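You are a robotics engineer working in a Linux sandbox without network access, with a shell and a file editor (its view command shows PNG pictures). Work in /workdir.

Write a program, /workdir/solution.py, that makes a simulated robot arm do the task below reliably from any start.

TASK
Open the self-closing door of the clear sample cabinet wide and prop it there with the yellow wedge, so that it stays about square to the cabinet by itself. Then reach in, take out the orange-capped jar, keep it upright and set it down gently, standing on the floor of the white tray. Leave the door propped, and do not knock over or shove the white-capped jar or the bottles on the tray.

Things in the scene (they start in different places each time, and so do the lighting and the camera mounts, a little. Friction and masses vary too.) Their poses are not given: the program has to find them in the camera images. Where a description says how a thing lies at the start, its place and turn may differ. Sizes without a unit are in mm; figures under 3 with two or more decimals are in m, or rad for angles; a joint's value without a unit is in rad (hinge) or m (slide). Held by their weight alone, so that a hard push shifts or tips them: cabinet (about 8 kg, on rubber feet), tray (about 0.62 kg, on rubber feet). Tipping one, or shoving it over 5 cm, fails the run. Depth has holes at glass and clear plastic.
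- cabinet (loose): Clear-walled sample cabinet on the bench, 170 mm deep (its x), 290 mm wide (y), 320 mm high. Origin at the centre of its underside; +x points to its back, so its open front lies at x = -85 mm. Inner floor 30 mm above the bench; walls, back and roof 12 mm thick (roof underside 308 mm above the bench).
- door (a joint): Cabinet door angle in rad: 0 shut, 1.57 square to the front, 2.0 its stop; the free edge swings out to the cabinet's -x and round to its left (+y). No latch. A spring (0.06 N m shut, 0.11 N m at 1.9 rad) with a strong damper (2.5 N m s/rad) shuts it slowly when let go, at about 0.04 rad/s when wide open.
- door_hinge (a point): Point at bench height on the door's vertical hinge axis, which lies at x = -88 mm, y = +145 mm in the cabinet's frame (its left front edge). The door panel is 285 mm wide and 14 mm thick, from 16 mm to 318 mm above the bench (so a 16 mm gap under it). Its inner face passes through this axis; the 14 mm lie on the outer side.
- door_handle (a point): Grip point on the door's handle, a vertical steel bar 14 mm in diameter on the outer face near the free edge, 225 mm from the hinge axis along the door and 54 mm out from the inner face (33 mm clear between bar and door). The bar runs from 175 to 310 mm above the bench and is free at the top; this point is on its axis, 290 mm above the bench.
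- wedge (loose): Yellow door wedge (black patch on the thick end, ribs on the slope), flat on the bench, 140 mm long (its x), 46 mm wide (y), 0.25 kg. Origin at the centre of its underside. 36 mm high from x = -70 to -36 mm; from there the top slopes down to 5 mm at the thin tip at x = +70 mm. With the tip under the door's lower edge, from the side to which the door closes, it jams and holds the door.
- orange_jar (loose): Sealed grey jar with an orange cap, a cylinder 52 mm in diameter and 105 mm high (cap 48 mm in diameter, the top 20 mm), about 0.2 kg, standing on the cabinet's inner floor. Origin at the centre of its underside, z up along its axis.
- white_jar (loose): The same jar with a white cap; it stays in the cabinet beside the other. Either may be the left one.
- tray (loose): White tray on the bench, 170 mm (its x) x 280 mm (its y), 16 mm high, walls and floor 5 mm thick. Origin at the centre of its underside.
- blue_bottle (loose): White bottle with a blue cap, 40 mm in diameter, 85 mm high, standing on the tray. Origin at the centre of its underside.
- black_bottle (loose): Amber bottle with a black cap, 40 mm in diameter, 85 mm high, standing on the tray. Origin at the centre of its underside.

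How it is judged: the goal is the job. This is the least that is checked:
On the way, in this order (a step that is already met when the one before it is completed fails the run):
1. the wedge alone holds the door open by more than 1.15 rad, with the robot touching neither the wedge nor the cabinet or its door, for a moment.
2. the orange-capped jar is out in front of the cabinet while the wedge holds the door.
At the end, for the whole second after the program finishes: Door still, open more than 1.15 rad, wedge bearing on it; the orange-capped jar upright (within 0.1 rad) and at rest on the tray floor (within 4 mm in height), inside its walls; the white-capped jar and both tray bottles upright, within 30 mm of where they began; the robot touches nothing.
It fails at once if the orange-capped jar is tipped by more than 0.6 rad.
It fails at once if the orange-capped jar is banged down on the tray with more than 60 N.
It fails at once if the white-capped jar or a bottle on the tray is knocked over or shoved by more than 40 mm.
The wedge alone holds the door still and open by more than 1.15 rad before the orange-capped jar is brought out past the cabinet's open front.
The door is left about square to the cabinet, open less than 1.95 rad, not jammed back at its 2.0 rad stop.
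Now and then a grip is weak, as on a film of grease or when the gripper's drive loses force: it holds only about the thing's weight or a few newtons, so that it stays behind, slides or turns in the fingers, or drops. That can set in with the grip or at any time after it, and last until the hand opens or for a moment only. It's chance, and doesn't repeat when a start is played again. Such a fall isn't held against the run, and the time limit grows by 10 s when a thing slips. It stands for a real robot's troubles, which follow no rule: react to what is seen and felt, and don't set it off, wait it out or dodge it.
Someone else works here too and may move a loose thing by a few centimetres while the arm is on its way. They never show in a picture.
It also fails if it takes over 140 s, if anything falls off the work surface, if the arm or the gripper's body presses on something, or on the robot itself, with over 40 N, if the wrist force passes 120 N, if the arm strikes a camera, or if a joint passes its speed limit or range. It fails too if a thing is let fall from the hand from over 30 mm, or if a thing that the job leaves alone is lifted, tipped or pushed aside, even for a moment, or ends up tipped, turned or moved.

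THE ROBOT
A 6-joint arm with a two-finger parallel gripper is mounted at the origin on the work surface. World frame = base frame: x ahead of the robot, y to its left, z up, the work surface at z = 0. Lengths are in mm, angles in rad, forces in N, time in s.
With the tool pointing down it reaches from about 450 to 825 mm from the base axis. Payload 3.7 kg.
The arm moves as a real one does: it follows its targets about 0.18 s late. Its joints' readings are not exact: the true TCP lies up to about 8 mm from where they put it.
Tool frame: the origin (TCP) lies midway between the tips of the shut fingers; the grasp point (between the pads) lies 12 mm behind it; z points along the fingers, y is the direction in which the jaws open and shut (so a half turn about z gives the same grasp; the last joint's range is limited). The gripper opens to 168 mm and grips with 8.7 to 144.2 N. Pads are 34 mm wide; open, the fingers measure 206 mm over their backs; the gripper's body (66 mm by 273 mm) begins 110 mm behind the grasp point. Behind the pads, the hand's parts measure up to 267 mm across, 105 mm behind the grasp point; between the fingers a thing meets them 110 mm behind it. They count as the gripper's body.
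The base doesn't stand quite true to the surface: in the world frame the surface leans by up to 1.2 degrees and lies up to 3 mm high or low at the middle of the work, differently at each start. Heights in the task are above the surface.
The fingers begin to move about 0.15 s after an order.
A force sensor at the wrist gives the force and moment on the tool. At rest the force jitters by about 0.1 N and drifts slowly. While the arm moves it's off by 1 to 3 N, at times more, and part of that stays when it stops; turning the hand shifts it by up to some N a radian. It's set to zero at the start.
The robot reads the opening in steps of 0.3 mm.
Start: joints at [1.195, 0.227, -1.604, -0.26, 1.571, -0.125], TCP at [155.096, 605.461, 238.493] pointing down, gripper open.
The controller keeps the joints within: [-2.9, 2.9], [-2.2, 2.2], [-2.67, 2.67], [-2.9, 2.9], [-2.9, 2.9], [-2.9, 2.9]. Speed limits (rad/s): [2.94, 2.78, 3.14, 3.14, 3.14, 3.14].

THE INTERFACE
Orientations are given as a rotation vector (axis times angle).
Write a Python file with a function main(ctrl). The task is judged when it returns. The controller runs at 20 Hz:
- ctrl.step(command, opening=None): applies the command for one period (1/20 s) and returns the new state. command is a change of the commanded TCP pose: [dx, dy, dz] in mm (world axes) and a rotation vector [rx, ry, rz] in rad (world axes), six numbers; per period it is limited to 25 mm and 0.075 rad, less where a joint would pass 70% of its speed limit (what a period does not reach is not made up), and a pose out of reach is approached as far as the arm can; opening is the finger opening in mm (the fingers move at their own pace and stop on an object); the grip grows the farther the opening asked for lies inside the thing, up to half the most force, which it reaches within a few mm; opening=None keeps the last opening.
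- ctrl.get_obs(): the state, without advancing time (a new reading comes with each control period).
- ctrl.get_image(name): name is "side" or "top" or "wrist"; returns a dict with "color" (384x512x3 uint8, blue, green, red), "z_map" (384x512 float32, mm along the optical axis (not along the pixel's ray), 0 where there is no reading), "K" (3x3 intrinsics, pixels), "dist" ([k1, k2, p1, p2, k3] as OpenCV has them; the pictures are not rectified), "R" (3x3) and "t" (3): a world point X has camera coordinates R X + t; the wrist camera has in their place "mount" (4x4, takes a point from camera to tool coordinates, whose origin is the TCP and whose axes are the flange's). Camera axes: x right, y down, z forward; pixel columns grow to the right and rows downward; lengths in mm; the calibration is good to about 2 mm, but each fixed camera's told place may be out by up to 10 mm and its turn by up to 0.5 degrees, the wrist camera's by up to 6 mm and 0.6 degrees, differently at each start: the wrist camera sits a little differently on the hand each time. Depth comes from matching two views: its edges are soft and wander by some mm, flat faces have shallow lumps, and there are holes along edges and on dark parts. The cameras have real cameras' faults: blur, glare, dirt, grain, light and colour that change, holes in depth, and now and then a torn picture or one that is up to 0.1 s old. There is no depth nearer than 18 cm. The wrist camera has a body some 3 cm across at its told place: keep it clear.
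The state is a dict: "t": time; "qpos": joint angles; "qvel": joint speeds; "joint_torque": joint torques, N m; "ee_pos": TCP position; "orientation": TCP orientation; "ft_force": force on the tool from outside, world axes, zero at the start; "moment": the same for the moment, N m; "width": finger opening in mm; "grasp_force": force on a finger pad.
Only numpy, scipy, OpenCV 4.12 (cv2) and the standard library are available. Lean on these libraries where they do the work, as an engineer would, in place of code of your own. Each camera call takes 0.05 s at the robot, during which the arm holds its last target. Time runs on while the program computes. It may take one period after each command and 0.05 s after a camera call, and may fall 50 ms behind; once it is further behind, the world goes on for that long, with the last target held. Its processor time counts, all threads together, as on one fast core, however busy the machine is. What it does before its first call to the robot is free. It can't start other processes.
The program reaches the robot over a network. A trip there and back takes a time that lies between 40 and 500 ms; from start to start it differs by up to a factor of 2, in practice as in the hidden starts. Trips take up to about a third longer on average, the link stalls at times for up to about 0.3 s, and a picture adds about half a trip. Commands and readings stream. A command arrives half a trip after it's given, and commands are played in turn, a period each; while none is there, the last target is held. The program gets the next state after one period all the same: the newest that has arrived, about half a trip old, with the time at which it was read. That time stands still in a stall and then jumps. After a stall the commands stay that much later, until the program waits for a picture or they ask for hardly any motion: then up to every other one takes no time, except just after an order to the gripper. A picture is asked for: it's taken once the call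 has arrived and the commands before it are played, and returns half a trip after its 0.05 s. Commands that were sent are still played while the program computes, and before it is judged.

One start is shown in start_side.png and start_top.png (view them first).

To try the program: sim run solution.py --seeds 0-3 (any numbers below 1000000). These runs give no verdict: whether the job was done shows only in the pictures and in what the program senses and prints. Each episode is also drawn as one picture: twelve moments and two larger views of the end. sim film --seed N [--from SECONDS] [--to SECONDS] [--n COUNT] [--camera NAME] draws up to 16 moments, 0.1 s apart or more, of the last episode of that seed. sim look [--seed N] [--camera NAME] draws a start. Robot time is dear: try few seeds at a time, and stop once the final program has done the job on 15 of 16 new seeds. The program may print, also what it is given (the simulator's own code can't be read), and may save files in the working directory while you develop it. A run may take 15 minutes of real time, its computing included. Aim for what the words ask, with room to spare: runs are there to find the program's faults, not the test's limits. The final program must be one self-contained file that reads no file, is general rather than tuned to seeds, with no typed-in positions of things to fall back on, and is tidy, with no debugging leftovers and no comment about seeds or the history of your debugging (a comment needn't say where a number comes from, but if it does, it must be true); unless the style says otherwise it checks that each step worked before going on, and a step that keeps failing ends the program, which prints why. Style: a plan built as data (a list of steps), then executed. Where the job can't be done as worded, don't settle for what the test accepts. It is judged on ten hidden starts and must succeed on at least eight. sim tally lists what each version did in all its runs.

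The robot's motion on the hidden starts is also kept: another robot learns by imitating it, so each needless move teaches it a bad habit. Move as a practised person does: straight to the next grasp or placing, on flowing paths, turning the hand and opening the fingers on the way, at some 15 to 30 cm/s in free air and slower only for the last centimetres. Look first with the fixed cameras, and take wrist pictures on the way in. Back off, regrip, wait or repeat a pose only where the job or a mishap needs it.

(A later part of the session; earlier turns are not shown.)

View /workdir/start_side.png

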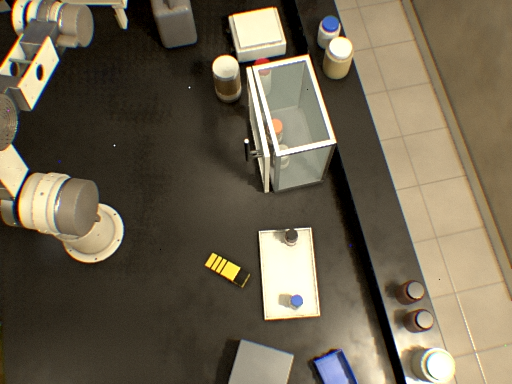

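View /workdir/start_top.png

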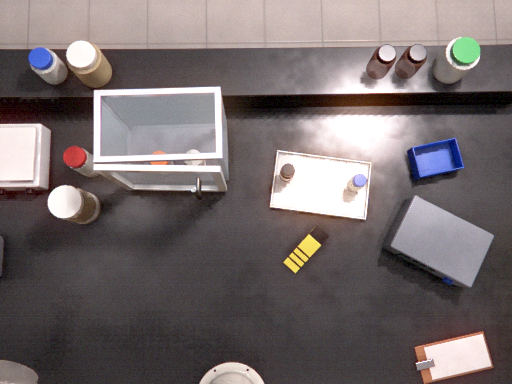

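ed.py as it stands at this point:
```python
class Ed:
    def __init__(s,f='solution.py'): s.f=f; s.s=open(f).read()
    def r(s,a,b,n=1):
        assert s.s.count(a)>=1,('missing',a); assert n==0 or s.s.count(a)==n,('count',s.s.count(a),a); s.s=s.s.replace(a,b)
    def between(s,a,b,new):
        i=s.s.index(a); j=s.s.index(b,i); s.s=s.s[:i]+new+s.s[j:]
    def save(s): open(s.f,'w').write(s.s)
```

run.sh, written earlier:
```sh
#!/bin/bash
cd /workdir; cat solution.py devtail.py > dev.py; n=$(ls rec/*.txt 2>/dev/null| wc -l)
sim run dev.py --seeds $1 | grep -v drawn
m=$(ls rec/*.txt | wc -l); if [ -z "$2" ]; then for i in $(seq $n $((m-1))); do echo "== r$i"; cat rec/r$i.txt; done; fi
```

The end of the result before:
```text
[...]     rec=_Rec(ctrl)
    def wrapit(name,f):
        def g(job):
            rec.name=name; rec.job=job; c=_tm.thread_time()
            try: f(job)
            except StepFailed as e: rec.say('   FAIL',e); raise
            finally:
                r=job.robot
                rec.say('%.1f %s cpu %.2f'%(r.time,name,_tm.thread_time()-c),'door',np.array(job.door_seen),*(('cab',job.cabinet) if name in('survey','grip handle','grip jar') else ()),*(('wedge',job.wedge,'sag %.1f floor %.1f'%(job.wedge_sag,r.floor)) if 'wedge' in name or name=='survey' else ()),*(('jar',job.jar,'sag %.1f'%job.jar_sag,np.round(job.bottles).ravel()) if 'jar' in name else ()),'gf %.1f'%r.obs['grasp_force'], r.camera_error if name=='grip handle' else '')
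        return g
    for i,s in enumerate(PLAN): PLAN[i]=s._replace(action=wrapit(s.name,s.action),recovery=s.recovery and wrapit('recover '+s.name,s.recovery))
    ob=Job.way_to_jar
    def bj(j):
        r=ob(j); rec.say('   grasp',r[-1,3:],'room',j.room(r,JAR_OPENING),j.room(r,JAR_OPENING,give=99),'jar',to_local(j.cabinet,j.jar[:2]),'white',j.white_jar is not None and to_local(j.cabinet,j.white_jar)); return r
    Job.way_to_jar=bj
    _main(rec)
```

```bash
cd /workdir && cp solution.py sol_v2.py && python3 - <<'E'
from ed import Ed
e=Ed(['solution.py'])
e.r("(slice(11, 12), slice(5, None, 12), slice(0, None, 2))","(slice(11, 12), slice(5, None, 12), slice(0, None, 2), slice(1, None, 2))")
e.save()
E
cat mock.py | head -120; OMP_NUM_THREADS=1 python3 mock.py 190 196
```

```bash
cd /workdir && ./run.sh 127,8
```

```text
# kinematic stand-in: checks the planned paths over many random layouts, without pictures
import sys,numpy as np,solution as S,audit,time
from solution import *
np.set_printoptions(precision=2,suppress=True,linewidth=200)
class Ctrl:
    def __init__(s):
        s.p=np.array([155.,605,238]);s.R=Rotation.from_rotvec([2.4814,1.9258,0]);s.t=0;s.w=168;s.L=[];s.hist=[(s.p,s.R)]*3;s.a=(s.p,s.R);s.op=168;s.maxq=0
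    def get_obs(s): return dict(t=s.t,ee_pos=s.a[0],orientation=s.a[1].as_rotvec(),ft_force=np.zeros(3),width=s.w+.5,grasp_force=20.*(s.op in(13.2,45.25,51) and s.w==s.op))
    def step(s,c,op):
        assert np.linalg.norm(c[:3])<25 and np.linalg.norm(c[3:])<.075,c
        s.p=s.p+c[:3];s.R=Rotation.from_rotvec(c[3:])*s.R;s.t+=.05;s.op=op;s.w+=np.clip(op-s.w,-8,8);s.w=op if abs(s.w-op)<1e-6 else s.w
        s.a=(s.a[0]+.3*(s.p-s.a[0]),Rotation.from_rotvec(.3*(s.R*s.a[1].inv()).as_rotvec())*s.a[1])
        o=s.get_obs();j=s.job;s.L.append(('step',s.name,c,op,o,(j.cabinet,j.door(),j.white_jar,j.bottles,np.zeros(3),0)));return o
class J(Job):
    def survey(s):
        g=s.g;U=g.uniform
        s.cabinet=np.array([U(652,715),U(10,205),U(-.13,.13)]);s.door_seen=(U(0,.06),0,.02)
        while 1:
            s.tray=np.array([U(590,645),U(-360,-225),U(-.2,.2)])
            if to_local(s.cabinet,to_bench(s.tray,[[85,140],[-85,140]]))[:,1].max()<-155:break
        s.bottles=list(to_bench(s.tray,[[U(-45,45),U(76,100)],[U(-45,45),-U(76,95)]]))
        while 1:
            b=U(-.75,-.03);s.wedge=np.r_[U(440,545)*heading(b),np.pi+b+U(-.75,.8)];o=to_bench(s.wedge,[(x,y) for x in(-70,0,70) for y in(-23,23)])
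            if (np.abs(to_local(s.tray,o))>TRAY_HALF+8).any(1).all() and (np.abs(to_local(s.cabinet,o))>[135,180]).any(1).all() and to_local(s.cabinet,s.wedge[:2])[1]<-95 and np.linalg.norm(s.wedge[:2]-to_bench(s.cabinet,HINGE))>275:break
        a=[[U(-42,-17),U(30,38)],[U(-42,-17),U(-57,-50)]];a=a[::g.choice([1,-1])];s.lj=np.array(a)
        s.tj=np.r_[to_bench(s.cabinet,a[0]),30];s.jar=s.tj+np.r_[U(-12,12,2),0];s.wj=to_bench(s.cabinet,a[1]);s.bench=Shot(np.array([[900,900,100.]]),0,0);s.w0=s.wedge
    def from_above(s): s.robot.hold(.45);return Shot(np.zeros((1,3)),0,s.robot.time)
    def from_hand(s,settle=.2): s.robot.hold(settle+.45);return Shot(np.zeros((1,3)),0,s.robot.time)
    def measure_door(s,*a): return s.door()
    def measure_tray(s,*a): pass
    def spot_wedge(s,*a): pass
    def measure_handle(s): s.from_hand()
    def measure_wedge(s): s.close_up=s.from_hand()
    def measure_jars(s): s.from_above();s.from_hand(0);s.white_jar=s.wj;s.jar=s.tj.copy();s.door_seen=(s.door()-.02,0,0)
    def measure_held_jar(s,*a): pass
    def confirm(s): s.robot.move([])
def run(i):
    c=Ctrl();j=J(c);j.g=np.random.default_rng(i);c.job=j;msg=''
    k=0;n=0
    while k<len(PLAN):
        st=PLAN[k];c.name=st.name
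        try: (st.skip_if and st.skip_if(j)) or getattr(j,st.action.__name__)();k+=1
        except StepFailed as e:
            msg+='FAIL %s: %s; '%(st.name,e);n+=1
            if not e.resume or n>2: msg+='END';break
            k=[s.name for s in PLAN].index(e.resume)
    out=audit.audit(c.L)
    bad=[o for o in out if o[1]<(1.5 if 'jar' in o[0] else 7) or o[4]<-2.665 or o[6]<10]
    return '%d %s t%.0f %s%s'%(i,msg,c.t,'clr ' if j.w0 is not j.wedge and any(o[0]=='clear wedge' for o in out) else '',audit.fmt(bad))+('\n      cab %s wedge %s jars %s'%(j.cabinet,j.w0,j.lj.ravel()) if msg or bad else '')
if __name__=='__main__':
    from multiprocessing import Pool
    for r in Pool(4).map(run,range(int(sys.argv[1]),int(sys.argv[2]))):
        if '\n' in r or 'clr' in r: print(r)
191  t31 carry jar r21@24.6 F0 q4 -2.60 s10
      cab [713.27 164.68  -0.1 ] wedge [494.84 -92.83   3.73] jars [-35.47 -56.24 -24.38  35.26]
193  t36 clr clear wedge r3@2.8 F0
      cab [683.88  59.11   0.05] wedge [445.16 -94.85   3.07] jars [-32.41  34.5  -19.34 -56.86]
Traceback (most recent call last):
  File "<stdin>", line 2, in <module>
  File "/workdir/ed.py", line 2, in __init__
    def __init__(s,f='solution.py'): s.f=f; s.s=open(f).read()
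                                                ~~~~^^^
TypeError: expected str, bytes or os.PathLike object, not list
```

```text
seed 127: ran (37.92 s, 1.16 s of it while the program computed)
  peaks (forces smoothed over 0.04 s; joint_speed as a share of its limit): {'wrist_N': 33.48, 'joint_speed': 0.55}
  printed:
    rec 18
    Done after 36.4 s.
seed 8: ran (43.48 s, 1.18 s of it while the program computed)
  peaks (forces smoothed over 0.04 s; joint_speed as a share of its limit): {'wrist_N': 23.75, 'joint_speed': 0.54}; upsets: ['wedge was moved 16 mm at 4.1 s']
  printed:
    rec 17
    Done after 42.0 s.
2 run
== r17
0.9 survey cpu 0.55 door [0.02 0.92 0.02] cab [698.81  79.99   0.08] wedge [478.   -30.     2.47] sag 0.0 floor 4.1 gf 0.0 
8.4 clear wedge cpu 0.76 door [0.02 0.92 0.02] wedge [438.   -90.     2.44] sag 0.0 floor -0.1 gf 52.1 
13.5 grip handle cpu 0.28 door [-0.01 12.93  0.  ] cab [694.99  84.92   0.08] gf 1.7 [ 0.01 -0.65 -1.11]
17.2 swing door cpu 0.49 door [ 1.86 16.62  0.04] gf 0.0 
22.6 grip wedge cpu 0.72 door [ 1.64 22.36  0.04] wedge [431.  -83.    2.5] sag 0.0 floor 0.5 gf 25.4 
24.7 carry wedge cpu 0.16 door [ 1.64 22.36  0.04] wedge [431.  -83.    2.5] sag 0.2 floor -0.7 gf 25.6 
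26.7 wedge door cpu 0.06 door [ 1.75 26.74  0.  ] wedge [393.12 209.48   1.47] sag 0.2 floor -0.7 gf 25.4 
   grasp [0.33 0.94] room [6.84 6.88 3.68] [10.01  7.13  6.99] jar [-20.36  33.2 ] white [-38.76 -55.78]
32.4 grip jar cpu 0.92 door [ 1.72 32.18  0.  ] cab [693.32  84.7    0.07] jar [670.7 116.4  29.7] sag 0.0 [ 622. -420.  592. -241.] gf 22.7 
37.2 carry jar cpu 0.36 door [ 1.72 32.18  0.  ] jar [670.7 116.4  29.7] sag 0.4 [ 622. -420.  592. -241.] gf 22.7 
40.0 set jar down cpu 0.59 door [ 1.72 32.18  0.  ] jar [ 634.04 -326.51    5.  ] sag 0.4 [ 598. -239.  623. -420.] gf 22.7 
42.0 confirm cpu 0.27 door [ 1.72 41.48  0.  ] gf 0.0 
== r18
1.1 survey cpu 0.54 door [0.   1.1  0.02] cab [698.97  25.16   0.1 ] wedge [ 446.   -118.      2.73] sag 0.0 floor -7.1 gf 0.0 
7.7 grip handle cpu 0.31 door [-0.01  6.88  0.  ] cab [696.15  18.98   0.1 ] gf 14.9 [ 0.43 -1.03  1.6 ]
11.4 swing door cpu 0.38 door [ 1.86 10.78  0.04] gf 0.0 
17.1 grip wedge cpu 0.94 door [ 1.65 16.98  0.04] wedge [ 438.   -121.      2.73] sag 0.0 floor -12.5 gf 26.0 
19.5 carry wedge cpu 0.17 door [ 1.65 16.98  0.04] wedge [ 438.   -121.      2.73] sag 0.9 floor -14.2 gf 26.0 
21.6 wedge door cpu 0.06 door [ 1.75 21.58  0.  ] wedge [402.46 138.29   1.49] sag 0.9 floor -14.2 gf 26.0 
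   grasp [0.38 0.9 ] room [16.93  9.62  6.46] [16.93  9.62  9.91] jar [-34.96  33.95] white [-35.14 -59.98]
27.4 grip jar cpu 0.95 door [ 1.74 27.22  0.  ] cab [695.47  22.45   0.1 ] jar [657.25  52.67  30.2 ] sag 0.0 [ 629. -408.  674. -237.] gf 23.6 
31.5 carry jar cpu 0.29 door [ 1.74 27.22  0.  ] jar [657.25  52.67  30.2 ] sag 0.8 [ 629. -408.  674. -237.] gf 23.6 
34.3 set jar down cpu 0.56 door [ 1.74 27.22  0.  ] jar [ 628.36 -317.38    5.  ] sag 1.3 [ 631. -412.  669. -234.] gf 23.6 
36.4 confirm cpu 0.28 door [ 1.74 35.81  0.  ] gf 0.0 
r17 clear wedge r24@8.4 F7 q3 -2.63 | grip handle r6@12.8 F5 q3 -2.63 | swing door r99@13.6 F24 | grip wedge r19@18.3 F5 | carry wedge r41@23.9 F8 | wedge door r35@26.3 F17 | grip jar r3@32.3 F10 q4 -2.54 s20 | carry jar r2@34.2 F4 q4 -2.54 s20 | set jar down r23@40.0 F4 | confirm r18@40.6 F3
r18 grip handle r8@6.7 F3 | swing door r99@7.7 F34 | grip wedge r16@12.6 F3 | carry wedge r34@18.8 F8 | wedge door r17@20.9 F10 | grip jar r7@27.4 F9 q3 -2.61 | carry jar r6@28.1 F5 q4 -2.55 s19 | set jar down r25@34.2 F4 q4 -2.53 s24 | confirm r20@35.0 F9
```

```bash
cd /workdir && python3 - <<'E'
from ed import Ed
e=Ed('solution.py')
e.r("(slice(11, 12), slice(5, None, 12), slice(0, None, 2))","(slice(11, 12), slice(5, None, 12), slice(0, None, 2), slice(1, None, 2))")
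e.save()
E
OMP_NUM_THREADS=1 python3 mock.py 193 194; cat t7.py; python3 t7.py 193 r; cat audit.py
```

```text
193  t36 clr 
from mock import *
import mock
o=Job.carrying_poses
def cp(s,st):
    t=time.process_time();p=o(s,st);print('cpu',time.process_time()-t,s.tray,np.ravel(s.bottles));print(np.c_[p,arm_joints(p)[0][:,2:],arm_room(p),s.room(p,52)]);return p
if sys.argv[2]=='c':Job.carrying_poses=cp
r=Job.route
def rt(s,g,*a,**k):
    t=time.process_time();l=r(s,g,*a,**k);print('route %.2f'%(time.process_time()-t),s.robot.way_out and s.robot.way_out[-1][0],l[0],l[1][0],g,s.room(g,66));return l
Job.route=rt
print(run(int(sys.argv[1])))
route 0.40 [] (array([386.09, -20.82, 108.25,   0.21,  -0.  ]), 280.0) [463.12 -96.1   65.    -0.07   0.  ] [463.12 -96.1   65.    -0.07   0.  ] [33.94]
route 0.05 [ 423.12 -116.1    60.     -0.07    0.  ] (array([513.92, -44.15, 336.25,   0.27,   0.  ]), 280.0) [546.31 -28.3  365.     1.62   0.  ] [546.31 -28.3  365.     1.62   0.  ] [45.28]
route 0.08 [374.97 188.89 350.    -0.24  -0.  ] (array([391.5 ,  62.33, 279.75,  -0.2 ,   0.  ]), 280.0) [ 441.08 -117.34   69.     -0.07    0.  ] [ 441.08 -117.34   69.     -0.07    0.  ] [77.43]
route 0.10 [ 441.08 -117.34   43.     -0.07    0.  ] (array([423.3 , -34.82,  38.  ,  -0.76,   0.  ]), 200.0) [405.52  47.7   33.    -1.45   0.  ] [405.52  47.7   33.    -1.45   0.  ] [56.13]
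route 0.18 [391.27 155.71  60.    -1.7    0.  ] (array([478.77, -39.19,  90.15,  -0.68,   0.31]), 280.0) [566.26  65.92 120.3    0.33   0.62] [566.26  65.92 120.3    0.33   0.62] [31.24]
193  t36 clr 
from rv import *
import solution as S, selfc, itertools
def audit(L):
  out=[]
  for name,g in itertools.groupby(L,lambda e:e[1]):
    g=list(g);R=[];SD=[];Q=[]
    for e in g:
        cab,door,wj,bot,lean,fl=e[5];o=e[4];ln=Rot.from_rotvec(lean).inv()
        y,p,_=(ln*Rot.from_rotvec(o['orientation'])).as_euler('ZYX');pose=np.r_[ln.apply(o['ee_pos']-[0,0,fl]),y,-p]
        cyl=[(b,40,90) for b in bot]+([(wj,52,135)] if wj is not None else [])
        if name=='wedge door':
            while S.to_local(S.door_place(cab,door),pose[:2])[0]<75 and door<2: door+=.01
        r=S.hand_room(pose,S.hand_spheres(o['width']),cab,door,cyl)[0]
        if 260<pose[2]<322 and np.linalg.norm(S.to_local(S.door_place(cab,door),pose[:2])-S.HANDLE)<20 or name=='swing door': r=99
        if 'jar' in name and o['grasp_force']>2:
            ax=pose[:2]-4.9*S.heading(y);r=min([r]+[np.linalg.norm(ax-b)-46 for b in bot]+[S.cabinet_distance(np.r_[ax,100][None],cab,door)[0]-26])
        q=S.arm_joints(pose)[0][0];Q.append(q)
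        R.append(r);SD.append(selfc.selfd(pose)[3:].min() if q[3]<-2.4 else 99)
    k=np.argmin(R);F=[np.linalg.norm(e[4]['ft_force']) for e in g];Q=np.array(Q)
    out.append((name,R[k],g[k][4]['t'],max(F),Q[:,2].min(),Q[:,3].min(),min(SD)))
  return out
def fmt(out): return ' | '.join('%s r%.0f@%.1f F%.0f'%o[:4]+(' q3 %.2f'%o[4] if o[4]<-2.6 else '')+(' q4 %.2f s%.0f'%o[5:] if o[6]<30 else '') for o in out)
if __name__=='__main__':
  for i in sys.argv[1:]: print('r'+i,fmt(audit([e for e in read(i) if e[0]=='step'])))
```

```bash
cd /workdir && FAULT='("carry jar",50,53.0)' ./run.sh 200; FAULT='("carry wedge",20,47.0)' ./run.sh 201
```

```text
seed 200: ran (45.74 s, 0.98 s of it while the program computed)
  peaks (forces smoothed over 0.04 s; joint_speed as a share of its limit): {'wrist_N': 27.91, 'joint_speed': 0.52}
  printed:
    rec 19
    34.4 s, carry jar: the jar slipped from the fingers
    38.6 s, grip jar: the jars are not both seen standing
    40.5 s, grip jar: the jars are not both seen standing
    42.4 s, grip jar: the jars are not both seen standing
    44.2 s, grip jar: the jars are not both seen standing
    Giving up: 'grip jar' failed 4 times.
1 run
== r19
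1.3 survey cpu 0.94 door [0.06 1.27 0.02] cab [685.52 146.85  -0.08] wedge [ 551.   -115.      2.44] sag 0.0 floor -10.2 gf 0.0 
7.3 grip handle cpu 0.37 door [-0.02  6.5   0.  ] cab [689.05 155.92  -0.08] gf 13.9 [ 2.79 -0.54  0.09]
11.3 swing door cpu 0.34 door [ 1.86 10.52  0.04] gf 0.0 
18.2 grip wedge cpu 1.53 door [ 1.61 17.92  0.04] wedge [ 555.   -106.      2.47] sag 0.0 floor -15.3 gf 28.5 
22.0 carry wedge cpu 0.23 door [ 1.61 17.92  0.04] wedge [ 555.   -106.      2.47] sag 3.6 floor -15.0 gf 25.8 
24.2 wedge door cpu 0.07 door [ 1.75 24.23  0.  ] wedge [411.15 327.42   1.31] sag 3.6 floor -15.0 gf 25.7 
   grasp [0.21 0.94] room [10.4   9.66  5.65] [14.82  9.66  9.61] jar [-28.43  35.71] white [-40.61 -56.11]
30.4 grip jar cpu 0.87 door [ 1.74 30.27  0.  ] cab [691.88 155.25  -0.07] jar [666.15 192.95  30.21] sag 0.0 [ 586. -415.  613. -246.] gf 24.5 
   INJECT 33.625
   FAIL the jar slipped from the fingers
34.4 carry jar cpu 0.30 door [ 1.74 30.27  0.  ] jar [666.15 192.95  30.21] sag -0.3 [ 586. -415.  613. -246.] gf 0.0 
35.7 recover carry jar cpu 0.14 door [ 1.74 30.27  0.  ] jar [554.32  24.86   0.  ] sag -0.3 [ 586. -415.  613. -246.] gf 0.0 
   FAIL the jars are not both seen standing
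38.6 grip jar cpu 0.33 door [ 1.74 37.88  0.  ] cab [691.88 155.25  -0.07] jar [554.32  24.86   0.  ] sag -0.3 [ 586. -415.  613. -246.] gf 0.0 
38.6 recover grip jar cpu 0.00 door [ 1.74 37.88  0.  ] jar [554.32  24.86   0.  ] sag -0.3 [ 586. -415.  613. -246.] gf 0.0 
   FAIL the jars are not both seen standing
40.5 grip jar cpu 0.28 door [ 1.74 39.74  0.  ] cab [691.88 155.25  -0.07] jar [554.32  24.86   0.  ] sag -0.3 [ 586. -415.  613. -246.] gf 0.0 
40.5 recover grip jar cpu 0.00 door [ 1.74 39.74  0.  ] jar [554.32  24.86   0.  ] sag -0.3 [ 586. -415.  613. -246.] gf 0.0 
   FAIL the jars are not both seen standing
42.4 grip jar cpu 0.29 door [ 1.74 41.56  0.  ] cab [691.88 155.25  -0.07] jar [554.32  24.86   0.  ] sag -0.3 [ 586. -415.  613. -246.] gf 0.0 
42.4 recover grip jar cpu 0.00 door [ 1.74 41.56  0.  ] jar [554.32  24.86   0.  ] sag -0.3 [ 586. -415.  613. -246.] gf 0.0 
   FAIL the jars are not both seen standing
44.2 grip jar cpu 0.28 door [ 1.74 43.49  0.  ] cab [691.88 155.25  -0.07] jar [554.32  24.86   0.  ] sag -0.3 [ 586. -415.  613. -246.] gf 0.0 
r19 grip handle r5@6.5 F4 | swing door r99@7.4 F29 | grip wedge r20@12.6 F6 | carry wedge r22@19.1 F7 | wedge door r36@23.8 F9 | grip jar r6@30.4 F8 q4 -2.54 s23 | carry jar r5@32.3 F5 q4 -2.57 s16 | recover carry jar r28@34.4 F2 | grip jar r50@39.0 F4 q3 -2.67
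seed 201: ran (43.43 s, 1.17 s of it while the program computed)
  peaks (forces smoothed over 0.04 s; joint_speed as a share of its limit): {'wrist_N': 23.48, 'joint_speed': 0.47}
  printed:
    rec 20
    18.5 s, carry wedge: the wedge slipped from the fingers
    Done after 42.0 s.
1 run
== r20
1.0 survey cpu 0.92 door [0.05 0.97 0.02] cab [691.76  48.58  -0.11] wedge [ 453.   -191.      2.28] sag 0.0 floor -3.9 gf 0.0 
7.2 grip handle cpu 0.33 door [-0.    6.42  0.  ] cab [692.    42.35  -0.11] gf 1.7 [ 1.69  0.23 -0.44]
11.0 swing door cpu 0.46 door [ 1.86 10.32  0.04] gf 0.0 
16.9 grip wedge cpu 1.01 door [ 1.61 16.73  0.04] wedge [ 449.   -197.      2.31] sag 0.0 floor -10.2 gf 26.0 
   INJECT 17.8917
   FAIL the wedge slipped from the fingers
18.5 carry wedge cpu 0.08 door [ 1.61 16.73  0.04] wedge [ 449.   -197.      2.31] sag 0.0 floor -10.2 gf 0.0 
19.3 recover carry wedge cpu 0.36 door [ 1.5  19.32  0.04] wedge [423.71 -87.84   2.  ] sag 0.0 floor -10.2 gf 0.0 
23.0 grip wedge cpu 0.93 door [ 1.37 22.81  0.04] wedge [419.71 -77.84   1.95] sag 0.0 floor -11.4 gf 25.8 
25.1 carry wedge cpu 0.19 door [ 1.37 22.81  0.04] wedge [419.71 -77.84   1.95] sag -0.2 floor -11.2 gf 25.8 
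27.6 wedge door cpu 0.09 door [ 1.63 27.55  0.  ] wedge [418.3  198.95   1.4 ] sag -0.2 floor -11.2 gf 25.8 
   grasp [-0.37  0.74] room [13.67 16.69 16.06] [33.66 29.47 16.06] jar [-37.17 -54.4 ] white [-24.02  37.75]
32.9 grip jar cpu 0.89 door [ 1.58 32.68  0.  ] cab [687.92  41.55  -0.13] jar [644.23  -7.77  29.53] sag 0.0 [ 613. -220.  582. -395.] gf 24.0 
37.1 carry jar cpu 0.29 door [ 1.58 32.68  0.  ] jar [644.23  -7.77  29.53] sag -1.1 [ 613. -220.  582. -395.] gf 24.0 
40.0 set jar down cpu 0.59 door [ 1.58 32.68  0.  ] jar [ 603.44 -308.14    5.  ] sag -0.3 [ 620. -217.  581. -397.] gf 24.0 
42.0 confirm cpu 0.26 door [ 1.58 41.38  0.  ] gf 0.0 
r20 grip handle r8@6.4 F6 | swing door r99@7.3 F24 | grip wedge r12@12.0 F4 | carry wedge r23@18.5 F4 | recover carry wedge r22@18.5 F2 | grip wedge r18@22.9 F4 | carry wedge r17@24.0 F8 | wedge door r14@25.1 F11 | grip jar r12@31.5 F11 | carry jar r16@33.5 F6 q4 -2.56 s18 | set jar down r25@40.0 F3 | confirm r20@40.7 F6
```

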